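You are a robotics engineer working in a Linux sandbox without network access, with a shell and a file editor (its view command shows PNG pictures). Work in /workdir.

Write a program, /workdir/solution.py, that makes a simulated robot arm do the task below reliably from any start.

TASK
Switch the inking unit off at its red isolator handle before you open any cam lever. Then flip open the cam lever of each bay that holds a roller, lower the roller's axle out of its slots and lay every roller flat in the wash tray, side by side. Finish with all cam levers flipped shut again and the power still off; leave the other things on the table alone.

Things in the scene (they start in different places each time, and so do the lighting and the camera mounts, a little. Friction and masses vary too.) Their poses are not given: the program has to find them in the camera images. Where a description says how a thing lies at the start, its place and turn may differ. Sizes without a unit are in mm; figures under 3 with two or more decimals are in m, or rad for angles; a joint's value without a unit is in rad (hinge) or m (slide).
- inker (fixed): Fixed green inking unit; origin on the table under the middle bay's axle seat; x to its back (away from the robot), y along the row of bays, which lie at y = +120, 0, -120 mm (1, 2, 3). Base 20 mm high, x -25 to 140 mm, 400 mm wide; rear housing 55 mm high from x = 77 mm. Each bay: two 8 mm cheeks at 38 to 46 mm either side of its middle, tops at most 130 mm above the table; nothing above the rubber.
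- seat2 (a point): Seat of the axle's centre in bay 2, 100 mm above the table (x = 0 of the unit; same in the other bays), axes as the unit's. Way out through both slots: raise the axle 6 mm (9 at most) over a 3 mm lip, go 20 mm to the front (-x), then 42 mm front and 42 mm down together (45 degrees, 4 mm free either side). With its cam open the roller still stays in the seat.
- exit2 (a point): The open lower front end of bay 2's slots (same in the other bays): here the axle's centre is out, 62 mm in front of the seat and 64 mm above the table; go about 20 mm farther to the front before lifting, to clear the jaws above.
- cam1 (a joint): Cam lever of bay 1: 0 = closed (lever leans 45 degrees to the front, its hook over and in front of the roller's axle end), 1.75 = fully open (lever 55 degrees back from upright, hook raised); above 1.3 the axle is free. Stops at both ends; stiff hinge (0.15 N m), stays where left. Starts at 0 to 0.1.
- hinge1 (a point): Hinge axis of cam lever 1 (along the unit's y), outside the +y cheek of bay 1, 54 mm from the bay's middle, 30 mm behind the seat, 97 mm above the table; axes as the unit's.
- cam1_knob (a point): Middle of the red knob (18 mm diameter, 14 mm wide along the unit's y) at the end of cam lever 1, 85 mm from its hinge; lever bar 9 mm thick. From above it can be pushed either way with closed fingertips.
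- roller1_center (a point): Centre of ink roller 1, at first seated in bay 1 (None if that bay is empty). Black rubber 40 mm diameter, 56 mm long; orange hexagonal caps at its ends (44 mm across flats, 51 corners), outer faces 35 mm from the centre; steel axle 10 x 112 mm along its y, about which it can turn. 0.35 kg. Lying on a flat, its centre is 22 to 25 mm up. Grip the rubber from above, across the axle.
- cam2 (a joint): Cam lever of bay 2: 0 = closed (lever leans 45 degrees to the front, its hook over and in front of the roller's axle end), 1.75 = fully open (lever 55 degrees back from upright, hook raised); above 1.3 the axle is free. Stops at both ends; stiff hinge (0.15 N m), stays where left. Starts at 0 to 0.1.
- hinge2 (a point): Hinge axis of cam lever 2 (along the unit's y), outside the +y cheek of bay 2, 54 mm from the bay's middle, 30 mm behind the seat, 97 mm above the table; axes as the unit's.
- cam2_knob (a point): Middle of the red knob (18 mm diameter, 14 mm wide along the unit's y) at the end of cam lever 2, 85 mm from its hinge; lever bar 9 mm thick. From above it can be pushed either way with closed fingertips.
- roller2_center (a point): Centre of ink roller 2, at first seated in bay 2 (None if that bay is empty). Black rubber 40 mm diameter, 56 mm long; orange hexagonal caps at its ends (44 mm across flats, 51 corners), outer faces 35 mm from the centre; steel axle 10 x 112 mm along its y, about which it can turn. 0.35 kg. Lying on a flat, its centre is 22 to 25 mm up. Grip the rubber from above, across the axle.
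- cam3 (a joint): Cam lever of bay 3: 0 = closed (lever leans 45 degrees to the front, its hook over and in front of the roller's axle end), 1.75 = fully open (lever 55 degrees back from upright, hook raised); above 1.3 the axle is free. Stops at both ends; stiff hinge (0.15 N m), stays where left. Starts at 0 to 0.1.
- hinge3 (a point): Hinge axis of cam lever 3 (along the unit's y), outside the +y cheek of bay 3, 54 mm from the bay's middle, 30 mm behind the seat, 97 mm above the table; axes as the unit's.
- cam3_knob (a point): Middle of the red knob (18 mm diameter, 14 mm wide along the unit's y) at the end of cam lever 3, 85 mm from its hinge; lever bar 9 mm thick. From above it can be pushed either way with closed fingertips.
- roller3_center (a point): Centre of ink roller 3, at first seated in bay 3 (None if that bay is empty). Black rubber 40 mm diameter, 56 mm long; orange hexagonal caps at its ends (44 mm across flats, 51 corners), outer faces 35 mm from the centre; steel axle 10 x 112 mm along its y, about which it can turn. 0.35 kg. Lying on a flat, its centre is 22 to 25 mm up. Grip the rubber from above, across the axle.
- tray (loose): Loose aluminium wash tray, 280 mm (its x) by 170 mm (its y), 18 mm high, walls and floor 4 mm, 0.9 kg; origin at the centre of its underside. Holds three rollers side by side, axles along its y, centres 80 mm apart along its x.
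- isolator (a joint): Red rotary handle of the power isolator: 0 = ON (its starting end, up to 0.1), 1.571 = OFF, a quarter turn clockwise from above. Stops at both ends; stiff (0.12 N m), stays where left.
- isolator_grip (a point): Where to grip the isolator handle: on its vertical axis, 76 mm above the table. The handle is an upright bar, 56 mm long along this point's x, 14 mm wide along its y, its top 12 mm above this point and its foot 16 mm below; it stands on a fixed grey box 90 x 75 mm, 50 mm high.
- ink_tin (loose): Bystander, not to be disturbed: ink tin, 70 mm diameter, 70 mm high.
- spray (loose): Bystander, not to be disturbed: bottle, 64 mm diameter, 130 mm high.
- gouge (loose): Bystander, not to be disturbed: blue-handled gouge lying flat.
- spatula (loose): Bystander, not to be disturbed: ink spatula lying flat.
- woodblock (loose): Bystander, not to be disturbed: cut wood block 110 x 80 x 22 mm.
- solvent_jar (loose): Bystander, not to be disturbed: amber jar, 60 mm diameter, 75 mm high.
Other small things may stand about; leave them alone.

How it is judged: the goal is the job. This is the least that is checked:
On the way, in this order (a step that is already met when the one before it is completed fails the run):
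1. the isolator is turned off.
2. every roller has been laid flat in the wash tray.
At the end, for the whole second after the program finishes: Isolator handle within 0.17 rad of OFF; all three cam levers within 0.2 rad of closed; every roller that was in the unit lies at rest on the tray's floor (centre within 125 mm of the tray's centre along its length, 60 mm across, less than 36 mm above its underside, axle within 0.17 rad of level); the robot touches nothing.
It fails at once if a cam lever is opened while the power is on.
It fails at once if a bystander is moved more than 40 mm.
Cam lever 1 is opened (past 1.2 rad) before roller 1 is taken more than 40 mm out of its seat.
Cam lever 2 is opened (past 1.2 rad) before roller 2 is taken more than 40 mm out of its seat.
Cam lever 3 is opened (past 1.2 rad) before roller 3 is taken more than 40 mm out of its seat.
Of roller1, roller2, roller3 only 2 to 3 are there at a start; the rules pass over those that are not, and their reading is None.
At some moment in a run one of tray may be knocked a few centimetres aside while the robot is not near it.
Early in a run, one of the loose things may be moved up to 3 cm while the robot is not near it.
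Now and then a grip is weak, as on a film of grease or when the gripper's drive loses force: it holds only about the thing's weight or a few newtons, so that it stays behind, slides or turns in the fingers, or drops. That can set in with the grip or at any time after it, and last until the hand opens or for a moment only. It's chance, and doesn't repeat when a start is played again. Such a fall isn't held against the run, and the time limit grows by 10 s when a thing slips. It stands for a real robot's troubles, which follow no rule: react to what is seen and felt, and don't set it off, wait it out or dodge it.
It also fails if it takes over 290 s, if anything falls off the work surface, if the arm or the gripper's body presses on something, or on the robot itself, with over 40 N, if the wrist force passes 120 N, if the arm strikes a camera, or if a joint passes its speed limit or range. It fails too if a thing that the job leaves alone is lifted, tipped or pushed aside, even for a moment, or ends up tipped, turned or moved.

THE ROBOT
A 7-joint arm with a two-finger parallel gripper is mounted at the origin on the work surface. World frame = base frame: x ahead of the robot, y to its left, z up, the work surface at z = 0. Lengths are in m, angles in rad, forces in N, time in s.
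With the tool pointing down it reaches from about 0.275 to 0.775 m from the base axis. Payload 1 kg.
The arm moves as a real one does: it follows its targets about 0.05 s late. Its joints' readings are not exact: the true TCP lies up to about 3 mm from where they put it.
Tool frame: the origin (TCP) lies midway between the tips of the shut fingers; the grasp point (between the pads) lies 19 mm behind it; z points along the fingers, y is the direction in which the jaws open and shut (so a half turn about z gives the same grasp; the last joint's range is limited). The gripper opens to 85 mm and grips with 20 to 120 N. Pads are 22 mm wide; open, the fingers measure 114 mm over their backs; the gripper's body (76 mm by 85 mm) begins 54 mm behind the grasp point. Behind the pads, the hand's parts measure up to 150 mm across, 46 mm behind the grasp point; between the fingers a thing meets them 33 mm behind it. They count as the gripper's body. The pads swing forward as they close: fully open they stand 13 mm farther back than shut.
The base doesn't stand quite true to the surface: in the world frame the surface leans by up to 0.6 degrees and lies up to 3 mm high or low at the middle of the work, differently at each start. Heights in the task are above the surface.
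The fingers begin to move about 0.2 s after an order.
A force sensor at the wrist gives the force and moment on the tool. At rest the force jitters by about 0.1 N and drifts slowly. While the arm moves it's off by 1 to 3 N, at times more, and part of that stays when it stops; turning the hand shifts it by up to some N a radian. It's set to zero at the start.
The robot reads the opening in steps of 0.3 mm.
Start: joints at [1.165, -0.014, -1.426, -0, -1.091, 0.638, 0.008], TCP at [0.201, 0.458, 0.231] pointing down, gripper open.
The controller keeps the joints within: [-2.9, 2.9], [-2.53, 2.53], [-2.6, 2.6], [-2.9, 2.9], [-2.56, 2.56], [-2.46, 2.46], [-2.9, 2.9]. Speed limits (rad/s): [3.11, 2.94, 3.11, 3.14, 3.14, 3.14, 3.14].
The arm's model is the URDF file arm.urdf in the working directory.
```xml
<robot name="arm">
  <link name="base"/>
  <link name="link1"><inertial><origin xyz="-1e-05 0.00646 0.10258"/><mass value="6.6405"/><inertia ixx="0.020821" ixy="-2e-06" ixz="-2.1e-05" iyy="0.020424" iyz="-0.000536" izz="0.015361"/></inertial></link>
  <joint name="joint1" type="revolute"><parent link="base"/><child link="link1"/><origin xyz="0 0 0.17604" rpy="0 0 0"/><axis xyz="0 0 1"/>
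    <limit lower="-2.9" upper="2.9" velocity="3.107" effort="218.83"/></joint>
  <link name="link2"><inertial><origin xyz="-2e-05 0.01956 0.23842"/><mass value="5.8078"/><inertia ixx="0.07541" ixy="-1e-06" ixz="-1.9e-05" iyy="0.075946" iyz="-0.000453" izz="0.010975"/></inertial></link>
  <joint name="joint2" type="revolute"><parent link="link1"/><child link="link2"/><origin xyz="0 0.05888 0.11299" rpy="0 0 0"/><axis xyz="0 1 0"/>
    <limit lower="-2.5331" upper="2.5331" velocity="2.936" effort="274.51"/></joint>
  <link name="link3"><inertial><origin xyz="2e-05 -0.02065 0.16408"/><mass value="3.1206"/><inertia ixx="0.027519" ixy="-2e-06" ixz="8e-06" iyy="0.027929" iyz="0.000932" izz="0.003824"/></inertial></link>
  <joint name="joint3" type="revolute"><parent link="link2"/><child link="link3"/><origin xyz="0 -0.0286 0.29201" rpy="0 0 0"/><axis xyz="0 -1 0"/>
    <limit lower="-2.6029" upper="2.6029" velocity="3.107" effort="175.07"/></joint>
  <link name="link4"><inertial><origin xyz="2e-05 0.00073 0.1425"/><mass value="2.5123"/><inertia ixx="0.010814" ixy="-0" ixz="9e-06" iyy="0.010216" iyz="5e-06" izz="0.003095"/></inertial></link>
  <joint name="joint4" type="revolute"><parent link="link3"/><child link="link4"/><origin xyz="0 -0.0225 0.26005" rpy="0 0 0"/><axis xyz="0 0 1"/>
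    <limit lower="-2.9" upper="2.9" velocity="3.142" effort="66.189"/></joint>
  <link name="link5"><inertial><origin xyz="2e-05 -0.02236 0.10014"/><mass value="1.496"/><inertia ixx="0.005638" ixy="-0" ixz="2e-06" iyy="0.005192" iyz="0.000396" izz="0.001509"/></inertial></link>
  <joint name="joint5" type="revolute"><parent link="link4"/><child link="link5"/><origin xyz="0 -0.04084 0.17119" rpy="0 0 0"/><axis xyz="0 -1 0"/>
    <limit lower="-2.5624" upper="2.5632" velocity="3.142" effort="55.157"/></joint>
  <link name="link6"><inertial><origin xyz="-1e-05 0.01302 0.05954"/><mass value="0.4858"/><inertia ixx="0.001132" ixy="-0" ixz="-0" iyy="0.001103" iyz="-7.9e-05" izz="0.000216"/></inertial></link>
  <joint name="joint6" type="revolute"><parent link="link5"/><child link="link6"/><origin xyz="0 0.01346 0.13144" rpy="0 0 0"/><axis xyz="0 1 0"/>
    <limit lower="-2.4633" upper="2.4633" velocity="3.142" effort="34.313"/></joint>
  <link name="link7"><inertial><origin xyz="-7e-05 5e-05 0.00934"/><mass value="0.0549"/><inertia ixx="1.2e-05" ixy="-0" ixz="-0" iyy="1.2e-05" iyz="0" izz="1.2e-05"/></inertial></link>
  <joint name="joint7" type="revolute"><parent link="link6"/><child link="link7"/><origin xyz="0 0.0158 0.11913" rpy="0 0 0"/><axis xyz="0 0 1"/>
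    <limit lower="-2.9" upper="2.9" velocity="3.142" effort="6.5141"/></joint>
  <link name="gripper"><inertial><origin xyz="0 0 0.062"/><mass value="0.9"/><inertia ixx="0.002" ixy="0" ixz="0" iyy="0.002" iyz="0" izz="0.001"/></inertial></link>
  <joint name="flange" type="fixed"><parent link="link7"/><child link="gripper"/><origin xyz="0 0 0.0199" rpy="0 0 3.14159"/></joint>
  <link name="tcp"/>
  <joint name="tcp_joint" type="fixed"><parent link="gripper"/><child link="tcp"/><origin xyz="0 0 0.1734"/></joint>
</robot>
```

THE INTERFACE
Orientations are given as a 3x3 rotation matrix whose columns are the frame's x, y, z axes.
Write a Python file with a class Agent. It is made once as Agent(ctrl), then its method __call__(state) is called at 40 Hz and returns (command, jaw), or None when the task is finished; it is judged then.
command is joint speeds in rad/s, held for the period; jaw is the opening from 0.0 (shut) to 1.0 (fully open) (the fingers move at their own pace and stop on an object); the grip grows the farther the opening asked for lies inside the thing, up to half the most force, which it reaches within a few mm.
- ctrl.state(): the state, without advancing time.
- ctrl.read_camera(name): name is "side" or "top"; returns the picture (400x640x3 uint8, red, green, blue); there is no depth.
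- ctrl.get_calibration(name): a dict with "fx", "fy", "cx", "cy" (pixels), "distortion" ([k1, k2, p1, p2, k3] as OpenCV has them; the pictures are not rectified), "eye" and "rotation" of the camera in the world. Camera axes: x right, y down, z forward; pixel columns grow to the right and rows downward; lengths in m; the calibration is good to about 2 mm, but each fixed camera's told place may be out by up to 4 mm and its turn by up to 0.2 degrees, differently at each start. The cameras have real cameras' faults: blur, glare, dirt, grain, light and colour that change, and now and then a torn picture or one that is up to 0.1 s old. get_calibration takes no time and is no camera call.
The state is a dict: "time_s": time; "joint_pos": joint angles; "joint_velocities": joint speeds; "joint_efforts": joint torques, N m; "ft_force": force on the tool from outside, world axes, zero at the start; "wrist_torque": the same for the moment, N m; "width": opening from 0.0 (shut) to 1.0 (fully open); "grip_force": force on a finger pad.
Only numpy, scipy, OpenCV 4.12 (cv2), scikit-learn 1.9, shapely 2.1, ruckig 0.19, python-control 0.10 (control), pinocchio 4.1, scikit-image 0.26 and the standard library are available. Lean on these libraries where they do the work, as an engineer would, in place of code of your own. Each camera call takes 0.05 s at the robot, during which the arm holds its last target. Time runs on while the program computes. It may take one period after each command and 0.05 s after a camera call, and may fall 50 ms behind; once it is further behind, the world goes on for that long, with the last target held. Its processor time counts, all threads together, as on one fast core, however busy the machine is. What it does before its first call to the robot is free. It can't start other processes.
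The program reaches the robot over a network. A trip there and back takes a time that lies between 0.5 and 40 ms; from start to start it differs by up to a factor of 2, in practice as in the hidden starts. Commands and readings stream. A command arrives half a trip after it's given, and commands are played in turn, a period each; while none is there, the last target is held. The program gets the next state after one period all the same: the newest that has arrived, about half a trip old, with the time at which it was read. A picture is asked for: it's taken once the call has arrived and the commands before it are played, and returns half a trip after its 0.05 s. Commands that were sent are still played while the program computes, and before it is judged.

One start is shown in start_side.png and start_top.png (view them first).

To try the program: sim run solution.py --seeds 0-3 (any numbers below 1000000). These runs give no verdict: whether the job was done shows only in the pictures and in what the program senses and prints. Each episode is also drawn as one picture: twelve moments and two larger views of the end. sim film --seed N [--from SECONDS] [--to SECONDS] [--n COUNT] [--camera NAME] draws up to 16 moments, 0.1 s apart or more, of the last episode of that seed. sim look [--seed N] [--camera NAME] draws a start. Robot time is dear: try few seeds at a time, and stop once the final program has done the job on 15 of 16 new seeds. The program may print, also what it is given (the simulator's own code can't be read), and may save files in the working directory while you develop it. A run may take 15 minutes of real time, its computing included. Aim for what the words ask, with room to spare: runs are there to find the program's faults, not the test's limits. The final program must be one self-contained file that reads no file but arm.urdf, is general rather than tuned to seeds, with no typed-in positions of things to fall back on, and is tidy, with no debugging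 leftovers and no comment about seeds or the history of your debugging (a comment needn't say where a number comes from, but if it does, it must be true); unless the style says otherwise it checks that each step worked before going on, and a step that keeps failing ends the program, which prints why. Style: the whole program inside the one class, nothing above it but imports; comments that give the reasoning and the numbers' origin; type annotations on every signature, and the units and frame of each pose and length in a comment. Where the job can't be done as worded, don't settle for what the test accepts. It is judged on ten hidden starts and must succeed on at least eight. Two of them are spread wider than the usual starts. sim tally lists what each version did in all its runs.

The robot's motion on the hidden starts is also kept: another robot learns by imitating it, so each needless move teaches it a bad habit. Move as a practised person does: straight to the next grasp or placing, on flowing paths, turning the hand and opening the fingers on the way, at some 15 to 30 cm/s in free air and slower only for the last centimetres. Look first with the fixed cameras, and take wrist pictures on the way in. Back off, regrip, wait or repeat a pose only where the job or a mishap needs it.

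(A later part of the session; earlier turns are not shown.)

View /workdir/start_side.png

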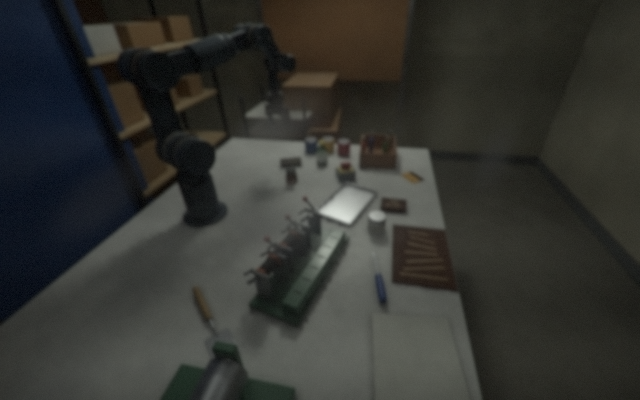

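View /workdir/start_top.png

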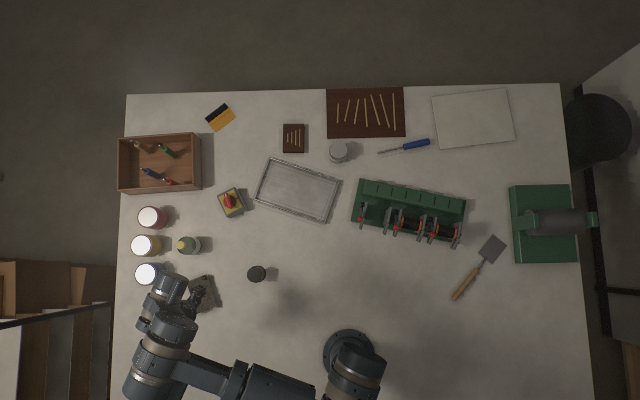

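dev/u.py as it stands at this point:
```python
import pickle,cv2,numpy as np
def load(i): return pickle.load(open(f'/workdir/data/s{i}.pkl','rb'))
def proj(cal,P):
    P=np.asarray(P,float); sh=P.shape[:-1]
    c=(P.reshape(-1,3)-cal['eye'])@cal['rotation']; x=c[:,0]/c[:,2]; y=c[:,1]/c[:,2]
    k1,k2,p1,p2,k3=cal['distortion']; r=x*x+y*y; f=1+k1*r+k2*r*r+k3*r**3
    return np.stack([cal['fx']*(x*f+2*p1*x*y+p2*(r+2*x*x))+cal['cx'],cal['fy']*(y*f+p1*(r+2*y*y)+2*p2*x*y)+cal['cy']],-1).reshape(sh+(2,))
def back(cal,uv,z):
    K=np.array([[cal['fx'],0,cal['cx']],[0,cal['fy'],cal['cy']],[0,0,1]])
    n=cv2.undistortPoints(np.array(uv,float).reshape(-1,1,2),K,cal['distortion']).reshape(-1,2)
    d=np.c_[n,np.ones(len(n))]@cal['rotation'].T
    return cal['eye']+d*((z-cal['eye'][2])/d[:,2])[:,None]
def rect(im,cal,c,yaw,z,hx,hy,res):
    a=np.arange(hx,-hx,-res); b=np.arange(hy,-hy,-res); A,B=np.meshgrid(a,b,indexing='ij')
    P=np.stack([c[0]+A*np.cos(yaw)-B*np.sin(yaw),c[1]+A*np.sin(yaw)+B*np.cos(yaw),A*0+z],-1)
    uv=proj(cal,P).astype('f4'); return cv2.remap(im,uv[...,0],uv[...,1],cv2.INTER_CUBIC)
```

```bash
cd /workdir/dev; cat > p_vision.py <<'E'
    # ------------------------------------------------------------------ geometry

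    @staticmethod
    def _place(pose: np.ndarray, local: np.ndarray | tuple) -> np.ndarray:
        """Points (m) in the frame of a thing at pose (x m, y m, yaw rad; world) -> world (m)."""
        c, s = np.cos(pose[2]), np.sin(pose[2])
        return np.asarray(local) @ np.array([[c, s, 0], [-s, c, 0], [0, 0, 1]]) + (pose[0], pose[1], 0)

    @staticmethod
    def _local(pose: np.ndarray, point: np.ndarray) -> np.ndarray:
        """World x, y (m) -> x, y (m) in the frame of a thing at pose (x m, y m, yaw rad; world)."""
        c, s = np.cos(pose[2]), np.sin(pose[2])
        return (np.asarray(point)[..., :2] - pose[:2]) @ np.array([[c, -s], [s, c]])

    @staticmethod
    def _nearest(yaw: float, to: float) -> float:
        """Of yaw and its half turns (rad), which give the same grasp, the one nearest to `to` (rad)."""
        return to + (yaw - to + np.pi / 2) % np.pi - np.pi / 2

    @staticmethod
    def _box(x: tuple, y: tuple, z: tuple) -> np.ndarray:
        """Corners (m) of a box with the given extents (m), in the same frame."""
        return np.array([(a, b, c) for a in x for b in y for c in z])

    @staticmethod
    def _drum(x: float, z: float, radius: float, y: tuple) -> np.ndarray:
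        """Outline points (m) of a cylinder along y through (x, z), in the same frame (all m)."""
        turn = np.arange(12) * np.pi / 6
        return np.array([(x + radius * c, b, z + radius * s)
                         for c, s in zip(np.cos(turn), np.sin(turn)) for b in y])

    def _knob(self, angle: float) -> np.ndarray:
        """x, z (m, unit frame) of a cam's knob at a joint angle (rad; 0 leans 45 degrees to the front)."""
        return self.HINGE + self.LEVER * np.array([np.sin(angle - np.pi / 4), np.cos(angle - np.pi / 4)])

    # -------------------------------------------------------------------- vision
    # Only the top camera measures: the side one is out of focus and sees the bays one behind another.

    def _project(self, points: np.ndarray) -> np.ndarray:
        """World points (m) -> top-camera pixels (column, row)."""
        cal = self.cal
        ray = (points - cal["eye"]) @ cal["rotation"]
        x, y = ray[..., 0] / ray[..., 2], ray[..., 1] / ray[..., 2]
        k1, k2, p1, p2, k3 = cal["distortion"]
        r = x * x + y * y
        radial = 1 + r * (k1 + r * (k2 + r * k3))
        return np.stack([cal["fx"] * (x * radial + 2 * p1 * x * y + p2 * (r + 2 * x * x)) + cal["cx"],
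                         cal["fy"] * (y * radial + p1 * (r + 2 * y * y) + 2 * p2 * x * y) + cal["cy"]], -1)

    def _plan_view(self, layer: np.ndarray, pose: np.ndarray, half: tuple, z: float) -> np.ndarray:
        """Resample a picture layer on a level grid of CELL pitch at height z (m).

        Rows run along the x and columns along the y of pose (x m, y m, yaw rad; world), half[0] and
        half[1] cells to either side of it. The lens's distortion is smooth, so a coarse grid is
        projected and then stretched.
        """
        size = np.array(half) * 2 + 1
        coarse = np.maximum(size // 6, 2)
        # One coarse node more on every side keeps the stretch linear out to the border.
        step = np.ceil(size / coarse).astype(int)
        axes = [((np.arange(-1, n + 1) + 0.5) * s - 0.5 - h) * self.CELL for n, s, h in zip(coarse, step, half)]
        grid = np.stack(np.broadcast_arrays(axes[0][:, None], axes[1][None, :], z), -1)
        pixels = self._project(self._place(pose, grid)).astype(np.float32)
        pixels = cv2.resize(pixels, None, fx=int(step[1]), fy=int(step[0]))
        pixels = pixels[step[0]:step[0] + size[0], step[1]:step[1] + size[1]]
        return cv2.remap(layer, np.ascontiguousarray(pixels), None, cv2.INTER_LINEAR)

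    def _look(self, shots: int = 1) -> None:
        """Take a top picture (the median of several drops a torn one) and split it into layers."""
        frames = [self.ctrl.read_camera("top") for _ in range(shots)]
        picture = (frames[0] if shots == 1 else np.sort(frames, axis=0)[shots // 2]).astype(np.float32)
        # Most of what lies within reach is bare grey table, so its median is the white reference.
        picture /= np.median(picture[self.table_pixels[:, 1], self.table_pixels[:, 0]], axis=0) + 1
        r, g, b = cv2.split(picture)
        total = r + g + b + 0.3  # the constant keeps the grain of black parts from reading as colour
        self.light = total / 3.3  # 1 on bare table
        self.red = (r - g) / total  # above 0 on red and orange, below 0 on green
        self.yellow = (g - b) / total
        self.clear = self._unhidden(picture.shape[:2])

    def _unhidden(self, shape: tuple) -> np.ndarray:
        """Picture mask, 0 where the arm is in the way and 1 elsewhere."""
        pin.framesForwardKinematics(self.model, self.data, self.q)
        tool = self.data.oMf[self.tcp]
        # World (m): the joints' origins, then the hand, drawn as rods of about the links' thickness.
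        chain = [np.zeros(3)] + [self.data.oMi[j].translation for j in range(1, 8)] + [tool.translation]
        radii = (0.08, 0.09, 0.085, 0.075, 0.065, 0.06, 0.055, 0.055)
        mask = np.ones(shape, np.uint8)
        rods = list(zip(chain, chain[1:], radii))
        rods.append((tool.act(np.array([0, -0.035, -0.05])), tool.act(np.array([0, 0.035, -0.05])), 0.035))
        for start, end, radius in rods:
            ends = np.rint(self._project(np.array([start, end]))).astype(int).tolist()
            thickness = 2 * radius * self.cal["fx"] / (self.cal["eye"][2] - max(start[2], end[2]))
            cv2.line(mask, ends[0], ends[1], 0, int(thickness))
        return mask.astype(np.float32)

    def _visible(self, point: np.ndarray) -> bool:
        """Whether the last picture shows the 7 x 7 pixels round a world point (m)."""
        u, v = np.rint(self._project(point)).astype(int)
        return bool(self.clear[v - 3:v + 4, u - 3:u + 4].sum() == 49)

    def _misfit(self, solids: list, window: tuple) -> np.ndarray:
        """Draw convex solids and return, pixel by pixel, what of the picture's colour they leave unexplained.

        Each solid is (paint 0..3, or -1 for grey; corners in the world, m), listed bottom first. The
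        colours of the paints are fitted, so the light does not matter. window: columns, rows (pixels).
        """
        (u0, u1), (v0, v1) = window
        fine = 4  # drawn four times finer than the picture, for sub-pixel edges
        canvas = np.zeros(((v1 - v0) * fine, (u1 - u0) * fine, 4), np.uint8)
        pixels = (self._project(np.vstack([corners for _, corners in solids])) - (u0, v0) + 0.5) * fine - 0.5
        parts = np.split(np.rint(pixels * 16).astype(np.int32), np.cumsum([len(c) for _, c in solids])[:-1])
        for (paint, _), part in zip(solids, parts):
            cv2.fillConvexPoly(canvas, cv2.convexHull(part), [255 * (paint == k) for k in range(4)], cv2.LINE_8, 4)
        cover = cv2.resize(canvas, (u1 - u0, v1 - v0), interpolation=cv2.INTER_AREA).astype(np.float32) / 255
        cover = cv2.GaussianBlur(cover, (5, 5), 0.7).reshape(-1, 4)
        weight = self.clear[v0:v1, u0:u1].reshape(-1, 1)
        basis = np.hstack([cover * weight, weight])
        seen = np.stack([self.red[v0:v1, u0:u1].ravel(), self.yellow[v0:v1, u0:u1].ravel()], 1) * weight
        return (seen - basis @ np.linalg.solve(basis.T @ basis + 1e-3 * np.eye(5, dtype=np.float32),
                                               basis.T @ seen)).ravel()

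    def _window(self, solids: list) -> tuple:
        """Columns and rows (pixels) round some solids (world, m), with a margin."""
        pixels = self._project(np.vstack([corners for _, corners in solids]))
        low = np.maximum(pixels.min(0) - 4, 0).astype(int)
        high = np.minimum(pixels.max(0) + 6, self.red.shape[::-1]).astype(int)
        return (low[0], high[0]), (low[1], high[1])

    def _fit(self, draw: Callable[[np.ndarray], list], guess: np.ndarray, steps: tuple, rounds: int) -> np.ndarray:
        """Gauss-Newton fit of a drawn model's parameters to the picture.

        steps are in the parameters' units and move an edge by about half a pixel; finer differences
        would vanish in the drawing's raster.
        """
        best, window = np.array(guess, float), self._window(draw(np.array(guess, float)))
        for _ in range(rounds):
            slopes = np.stack([(self._misfit(draw(best + d), window) - self._misfit(draw(best - d), window)) / 2
                               for d in np.diag(steps)], 1)
            move = np.linalg.solve(slopes.T @ slopes + 1e-6 * np.eye(len(best)),
                                   slopes.T @ self._misfit(draw(best), window))
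            best -= np.clip(move, -3, 3) * steps
            if np.abs(move).max() < 0.2:
                break
        return best

    def _draw_isolator(self, p: np.ndarray) -> list:
        """Solids (world, m) of the isolator at p = x m, y m, yaw rad (world), handle's joint angle rad.

        The yellow plate (78 x 63 mm) and the red disc (44 mm) were measured in the pictures.
        """
        turn = np.arange(16) * np.pi / 8
        disc = np.array([(0.022 * np.cos(a), 0.022 * np.sin(a), z) for a in turn for z in (0.051, 0.06)])
        bar = self._box((-0.028, 0.028), (-0.007, 0.007), (0.06, 0.088))
        return [(0, self._place(p, self._box((-0.039, 0.039), (-0.0315, 0.0315), (0.051,)))),
                (1, self._place(p, disc)), (1, self._place(np.array([p[0], p[1], p[2] - p[3]]), bar))]

    def _find_isolator(self) -> np.ndarray:
        """The isolator's x m, y m, yaw rad (world) and joint angle rad: a red spot with yellow all round it."""
        half = (int(0.45 / self.CELL), int(0.8 / self.CELL))
        middle = np.array([0.42, 0.0, 0.0])  # world: a grid that covers all the arm can reach ahead of it
        red, yellow = (cv2.GaussianBlur(self._plan_view(layer * self.clear, middle, half, 0.06), (0, 0), 1.3)
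                       for layer in (self.red, self.yellow - self.red))
        # The ring lies 28 mm out, between the disc's edge and the plate's; the bar may hide a part of it.
        ring = np.sort([np.roll(yellow, np.rint(0.028 / self.CELL * np.array([np.cos(a), np.sin(a)])).astype(int),
                                (0, 1)) for a in np.arange(12) * np.pi / 6], axis=0)
        score = np.minimum(red, ring[3:7].mean(0))
        if score.max() < 0.01:
            raise self.Failure("the isolator is not to be seen")
        centre = middle[:2] + (np.array(np.unravel_index(score.argmax(), score.shape)) - half) * self.CELL
        guesses = [np.array([*centre, yaw, 0.05]) for yaw in np.arange(-6, 6) * np.pi / 12]
        window = self._window([solid for guess in guesses for solid in self._draw_isolator(guess)])
        guess = guesses[int(np.argmin([np.square(self._misfit(self._draw_isolator(g), window)).sum()
                                       for g in guesses]))]
        return self._fit(self._draw_isolator, guess, (0.0015, 0.0015, 0.05, 0.1), 10)

    def _handle_angle(self) -> float:
        """The isolator's joint angle (rad) in the last picture."""
        angles = np.arange(-0.3, 1.9, 0.1)
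        window = self._window(self._draw_isolator(self.isolator))
        return float(angles[np.argmin([np.square(self._misfit(
            self._draw_isolator(np.append(self.isolator[:3], a)), window)).sum() for a in angles])])

    def _draw_roller(self, pose: np.ndarray, x: float, y: float, z: float) -> list:
        """Solids (world, m) of a roller centred at x, y, z (m) in the frame of pose, axle along its y."""
        caps = [(2, self._drum(x, z, 0.024, (y + side * 0.028, y + side * 0.035))) for side in (-1, 1)]
        if self._local(pose, self.cal["eye"])[1] < y:  # the cap nearer to the camera is drawn last
            caps.reverse()
        solids = [caps[0], (3, self._drum(x, z, 0.02, (y - 0.028, y + 0.028))), caps[1]]
        return [(paint, self._place(pose, corners)) for paint, corners in solids]

    def _draw_unit(self, p: np.ndarray, loaded: list) -> list:
        """Solids (world, m) of the unit at p = x m, y m, yaw rad (world), then its three cams' angles (rad).

        The housing's width and the cheeks' outline were measured in the pictures.
        """
        solids = [(0, self._box((-0.025, 0.14), (-0.2, 0.2), (0, 0.02))),
                  (0, self._box((0.077, 0.135), (-0.18, 0.18), (0.02, 0.055)))]
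        for y in self.BAY_Y:
            for side in (-1, 1):
                across = (y + side * 0.038, y + side * 0.046)
                solids += [(-1, self._box((-0.015, 0.04), across, (0.02, 0.125))),
                           (-1, self._box((-0.06, -0.015), across, (0.07, 0.1)))]
        solids = [(paint, self._place(p, corners)) for paint, corners in solids]
        for bay in loaded:
            solids += self._draw_roller(p, 0, self.BAY_Y[bay], self.SEAT_Z)
        return solids + [self._draw_knob(p, bay, p[3 + bay]) for bay in range(3)]

    def _draw_knob(self, pose: np.ndarray, bay: int, angle: float) -> tuple:
        """Solid (world, m) of a bay's knob at a joint angle (rad), the unit being at pose (world)."""
        y = self.BAY_Y[bay] + self.CAM_Y
        return 1, self._place(pose, self._drum(*self._knob(angle), 0.009, (y - 0.007, y + 0.007)))

    def _find_unit(self) -> tuple[np.ndarray, list]:
        """The unit's x m, y m, yaw rad (world), and the bays that hold a roller."""
        half = (int(0.5 / self.CELL), int(0.8 / self.CELL))
        middle = np.array([0.5, 0.0, 0.0])  # world: a grid that covers all the arm can reach ahead of it
        green = cv2.GaussianBlur(self._plan_view(-self.red * self.clear, middle, half, 0.03), (0, 0), 1.5)
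        found = []
        for level in (0.015, 0.025, 0.04, 0.06):  # glare washes the green out to a varying degree
            mask = cv2.morphologyEx((green > level).astype(np.uint8), cv2.MORPH_OPEN, np.ones((3, 3), np.uint8))
            for outline in cv2.findContours(mask, cv2.RETR_EXTERNAL, cv2.CHAIN_APPROX_SIMPLE)[0]:
                corners = middle[:2] + (cv2.boxPoints(cv2.minAreaRect(outline))[:, ::-1] - half) * self.CELL
                sides = corners[1:3] - corners[:2]
                short, long = sides[np.argsort(np.linalg.norm(sides, axis=1))]
                found.append((abs(np.linalg.norm(short) - 0.165) + abs(np.linalg.norm(long) - 0.4),
                              *corners.mean(0), np.arctan2(short[1], short[0])))
        if not found or min(found)[0] > 0.08:
            raise self.Failure("the inking unit is not to be seen")
        _, x, y, yaw = min(found)
        yaw = self._nearest(yaw, np.arctan2(y, x))  # its back is the side away from the robot
        origin = self._place(np.array([x, y, yaw]), (-0.0575, 0, 0))  # from the middle of its base
        steps = (0.0015, 0.0015, 0.01, 0.03, 0.03, 0.03)
        p = np.array([origin[0], origin[1], yaw, 0.05, 0.05, 0.05])
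        p = self._fit(functools.partial(self._draw_unit, loaded=[0, 1, 2]), p, steps, 2)
        choices = ([0, 1, 2], [0, 1], [0, 2], [1, 2])
        window = self._window(self._draw_unit(p, [0, 1, 2]))
        loaded = choices[int(np.argmin([np.square(self._misfit(self._draw_unit(p, c), window)).sum()
                                        for c in choices]))]
        return self._fit(functools.partial(self._draw_unit, loaded=loaded), p, steps, 4)[:3], loaded

    def _cam_angle(self, bay: int) -> float | None:
        """A cam's joint angle (rad) in the last picture: the reddest place on its knob's arc. None if hidden."""
        angles = np.arange(-0.1, 1.9, 0.025)
        arc = self._place(self.unit, [(x, self.BAY_Y[bay] + self.CAM_Y, z) for x, z in map(self._knob, angles)])
        pixels = self._project(arc).astype(np.float32)[None]
        # Taking the yellow off tells the red knob from the orange caps next to it.
        red = cv2.remap(cv2.GaussianBlur((self.red - self.yellow) * self.clear, (0, 0), 1.3), pixels, None,
                        cv2.INTER_LINEAR)[0]
        best = int(red.argmax())
        return float(angles[best]) if red[best] > 0.6 * self.knob_red[bay] and self._visible(arc[best]) else None

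    def _match_tray(self, near: np.ndarray, reach: float, yaws: np.ndarray) -> tuple[np.ndarray, float]:
        """Best tray pose (x m, y m, yaw rad; world) within reach (m) of near (world, m), and its score.

        The bare metal is as grey as the table, but the rim always shows as a thin light or dark line.
        The score is the geometric mean of the four sides' line strength, so one strong edge is not enough.
        """
        a, b = int(round(0.138 / self.CELL)), int(round(0.083 / self.CELL))  # centre to mid-wall
        n = int(reach / self.CELL)
        neutral = np.hypot(cv2.blur(self.red, (5, 5)), cv2.blur(self.yellow, (5, 5))) < 0.05
        layers = np.dstack([np.log(self.light), self.clear, self.clear * neutral])
        best = (np.array(near[:3]), 0.0)
        for yaw in yaws:
            pose = np.array([near[0], near[1], yaw])
            light, clear, grey = cv2.split(self._plan_view(layers, pose, (n + a, n + b), self.RIM_Z))
            sides = []
            for axis, (length, span) in enumerate(((b, a), (a, b))):
                along, across = ((5, 1), (1, 3)) if axis == 0 else ((1, 5), (3, 1))
                line = cv2.Sobel(cv2.blur(light, along), cv2.CV_32F, 2 * axis, 2 - 2 * axis, ksize=1)
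                line = cv2.blur(np.tanh(np.abs(line) / 0.15), across) * grey
                box = (2 * length + 1, 1) if axis == 0 else (1, 2 * length + 1)
                # A side that the arm hides altogether gets a middling value.
                mean = (cv2.blur(line, box) + 0.05 * 0.35) / (cv2.blur(clear, box) + 0.05)
                for shift in (-span, span):
                    i, j = a + shift * (1 - axis), b + shift * axis
                    sides.append(mean[i:i + 2 * n + 1, j:j + 2 * n + 1])
            score = np.prod(np.maximum(sides, 0), axis=0) ** 0.25
            offsets = np.arange(-n, n + 1) * self.CELL
            base = self._local(pose, np.zeros(2))
            score *= np.hypot(offsets[:, None] - base[0], offsets[None, :] - base[1]) < self.REACH
            i, j = np.unravel_index(score.argmax(), score.shape)
            if score[i, j] > best[1]:
                best = (np.append(self._place(pose, (offsets[i], offsets[j], 0))[:2], yaw), float(score[i, j]))
        return best

    def _find_tray(self) -> np.ndarray:
        """The tray's x m, y m, yaw rad (world), searched for all over the arm's reach."""
        rough, _ = self._match_tray(np.array([0.4, 0.0, 0.0]), 0.6, np.radians(np.arange(-90, 90, 4)))
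        pose, score = self._match_tray(rough, 0.015, rough[2] + np.radians(np.arange(-3, 4)))
        self.dbg = score
        if score < 0.2:
            raise self.Failure("the tray is not to be seen")
        return pose
E
cat > p_head.py <<'E'
import functools
from collections.abc import Callable, Generator
from typing import Any

import cv2
import numpy as np
import pinocchio as pin


class Agent:
    class Failure(Exception):
        pass
    CELL=0.003; REACH=0.775; RIM_Z=0.018; SEAT_Z=.1; BAY_Y=(.12,0,-.12); CAM_Y=.054; HINGE=np.array([.03,.097]); LEVER=.085
    def __init__(self, ctrl):
        self.ctrl=ctrl; self.model=pin.buildModelFromUrdf('/workdir/arm.urdf'); self.data=self.model.createData(); self.tcp=self.model.getFrameId('tcp')
        self.cal=ctrl.get_calibration('top'); self.q=ctrl.state()['joint_pos']
        g=np.array([(r*np.cos(a),r*np.sin(a),0) for r in np.linspace(.2,.75,20) for a in np.linspace(-1,1,40)])
        self.table_pixels=np.rint(self._project(g)).astype(int)
        self.knob_red=[0,0,0]
E
cat > tv.py <<'E'
from u import *
import time,sys
cv2.setNumThreads(1)
exec(open('p_head.py').read()+open('p_vision.py').read())
class C:
    def __init__(s,d): s.d=d; s.i=0
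    def state(s): return s.d['st']
    def get_calibration(s,n): return s.d['cal'][n]
    def read_camera(s,n): s.i+=1; return s.d[n][s.i%4]
A_=[];B_=[];T_=[]
def over(im,cal,pose,z,hx,hy,res,solids,off=0):
    c=Agent._place(pose,(off,0,0))
    o=rect(im,cal,c,pose[2],z,hx,hy,res)[...,::-1].copy()
    for p,s in solids:
        w=back(cal,proj(cal,s),z); l=Agent._local(np.array([c[0],c[1],pose[2]]),w)
        cv2.polylines(o,[cv2.convexHull(np.c_[(hy-l[:,1])/res,(hx-l[:,0])/res].round().astype('i4'))],True,(255,255,0) if p>=0 else (255,0,255),1)
    return o
for i in range(20):
    d=load(i); a=Agent(C(d)); t=[time.process_time()]
    a._look(3); t.append(time.process_time())
    a.isolator=iso=a._find_isolator(); t.append(time.process_time())
    a.unit,ld=a._find_unit(); t.append(time.process_time())
    tr=a._find_tray(); t.append(time.process_time())
    cams=[a._cam_angle(b) for b in range(3)]
    print(i,iso.round(3),round(a._handle_angle(),2),a.unit.round(3),ld,np.round(cams,2),tr.round(3),round(a.dbg,2),np.diff(t).round(2))
    im=np.mean(d['top'],0).astype('u1'); cal=a.cal
    A_.append(over(im,cal,iso,.05,.06,.06,.0005,a._draw_isolator(iso)))
    B_.append(over(im,cal,a.unit,.1,.13,.23,.0005,a._draw_unit(np.r_[a.unit,cams],ld),.04))
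    T_.append(over(im,cal,tr,.018,.17,.12,.001,[(0,a._place(tr,a._box((-.14,.14),(-.085,.085),(.018,))))]))
g=lambda L,n:np.vstack([np.hstack(L[j:j+n]) for j in range(0,len(L),n)])
cv2.imwrite('/tmp/a.png',g(A_,5));cv2.imwrite('/tmp/b.png',g([B_[k] for k in (1,3,8,11,7,15)],2));cv2.imwrite('/tmp/c.png',g(T_,5))
E
OMP_NUM_THREADS=1 python tv.py
```

View /tmp/a.png

View /tmp/b.png

View /tmp/c.png

```text
0 [ 0.527 -0.149 -0.052  0.126] 0.1 [ 0.49  -0.308 -0.186] [1, 2] [0.07 0.1  0.12] [ 0.106  0.679 -0.244] 0.47 [0.1  0.2  0.29 1.58]
1 [0.42  0.51  0.913 0.098] 0.1 [ 0.505 -0.069  0.098] [0, 1, 2] [0.07 0.05 0.05] [0.397 0.258 0.524] 0.58 [0.06 0.12 0.3  1.6 ]
2 [ 0.519 -0.104 -0.085  0.029] 0.0 [ 0.507 -0.188 -0.066] [0, 1] [0.1  0.05 0.1 ] [ 0.53   0.197 -0.07 ] 0.69 [0.06 0.18 0.29 1.57]
3 [ 0.477 -0.116 -0.025 -0.339] -0.3 [ 0.497 -0.196  0.284] [0, 1, 2] [0.07 0.05 0.1 ] [0.557 0.24  0.262] 0.63 [0.06 0.18 0.25 1.74]
4 [ 0.48  -0.144  0.186  0.215] 0.2 [ 0.465 -0.305 -0.073] [1, 2] [0.07 0.07 0.12] [0.627 0.326 0.855] 0.57 [0.06 0.17 0.31 1.26]
5 [ 0.569 -0.127  0.913  0.096] 1.8 [ 0.557 -0.274 -0.031] [0, 1, 2] [0.12 0.05 0.1 ] [0.608 0.154 0.07 ] 0.56 [0.06 0.16 0.4  1.45]
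6 [ 0.545 -0.098 -0.737 -0.841] 1.8 [ 0.547 -0.183  0.103] [0, 1, 2] [0.07 0.02 0.12] [0.61  0.223 0.244] 0.54 [0.06 0.17 0.22 1.42]
7 [ 0.595 -0.07  -1.605 -1.079] 1.8 [ 0.553 -0.149 -0.384] [0, 1, 2] [0.05 0.05 0.1 ] [0.616 0.243 0.611] 0.61 [0.06 0.19 0.29 1.37]
8 [0.491 0.333 0.064 0.028] 0.0 [ 0.504 -0.272  0.051] [0, 1] [0.02 0.05 0.07] [ 0.488  0.103 -0.209] 0.55 [0.04 0.07 0.18 1.29]
9 [ 0.456 -0.305  0.63   0.929] 0.9 [ 0.493 -0.146 -0.279] [0, 1, 2] [0.12 0.1  0.07] [0.555 0.189 0.436] 0.56 [0.04 0.11 0.22 1.39]
10 [ 0.506 -0.197  0.512  0.444] 0.4 [ 0.512 -0.278  0.097] [0, 1, 2] [0.07 0.05 0.07] [ 0.437  0.184 -0.698] 0.71 [0.06 0.18 0.31 1.64]
11 [0.628 0.274 0.016 0.018] 0.0 [ 0.486 -0.292 -0.075] [0, 2] [0.07 0.05 0.1 ] [0.465 0.072 0.489] 0.51 [0.05 0.09 0.32 1.29]
12 [0.436 0.389 0.537 0.01 ] 0.0 [ 0.54  -0.156  0.182] [0, 1, 2] [0.07 0.07 0.1 ] [ 0.637  0.273 -0.367] 0.67 [0.04 0.07 0.15 1.08]
13 [ 0.555 -0.174  0.254  0.22 ] 0.2 [ 0.555 -0.256  0.06 ] [0, 1] [0.12 0.05 0.07] [0.457 0.113 1.03 ] 0.56 [0.04 0.11 0.17 1.06]
14 [ 0.483 -0.17  -0.145 -0.188] -0.2 [ 0.479 -0.13  -0.011] [0, 1, 2] [0.02 0.02 0.12] [0.603 0.277 0.332] 0.64 [0.03 0.11 0.14 1.08]
15 [ 0.506 -0.271 -1.305 -0.824] 1.8 [ 0.514 -0.233 -0.429] [0, 1, 2] [0.12 0.07 0.1 ] [0.42  0.156 0.227] 0.61 [0.04 0.11 0.24 1.11]
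16 [ 0.551 -0.189 -0.243 -0.036] 0.0 [ 0.564 -0.108 -0.256] [0, 1] [0.05 0.1  0.05] [ 0.426  0.235 -0.349] 0.67 [0.06 0.11 0.2  1.26]
17 [ 0.509 -0.026 -0.02  -0.114] 0.1 [ 0.502 -0.19   0.008] [1, 2] [0.1  0.05 0.02] [0.606 0.211 1.117] 0.67 [0.05 0.16 0.38 1.1 ]
18 [ 0.487 -0.06  -1.314 -1.385] 1.6 [ 0.487 -0.14  -0.016] [0, 2] [0.05 0.07 0.07] [0.606 0.246 0.855] 0.6 [0.04 0.12 0.14 1.42]
19 [ 0.544 -0.266 -0.055 -0.135] -0.1 [ 0.531 -0.178  0.036] [0, 1] [0.07 0.07 0.1 ] [0.623 0.256 0.803] 0.68 [0.05 0.12 0.19 1.09]
```

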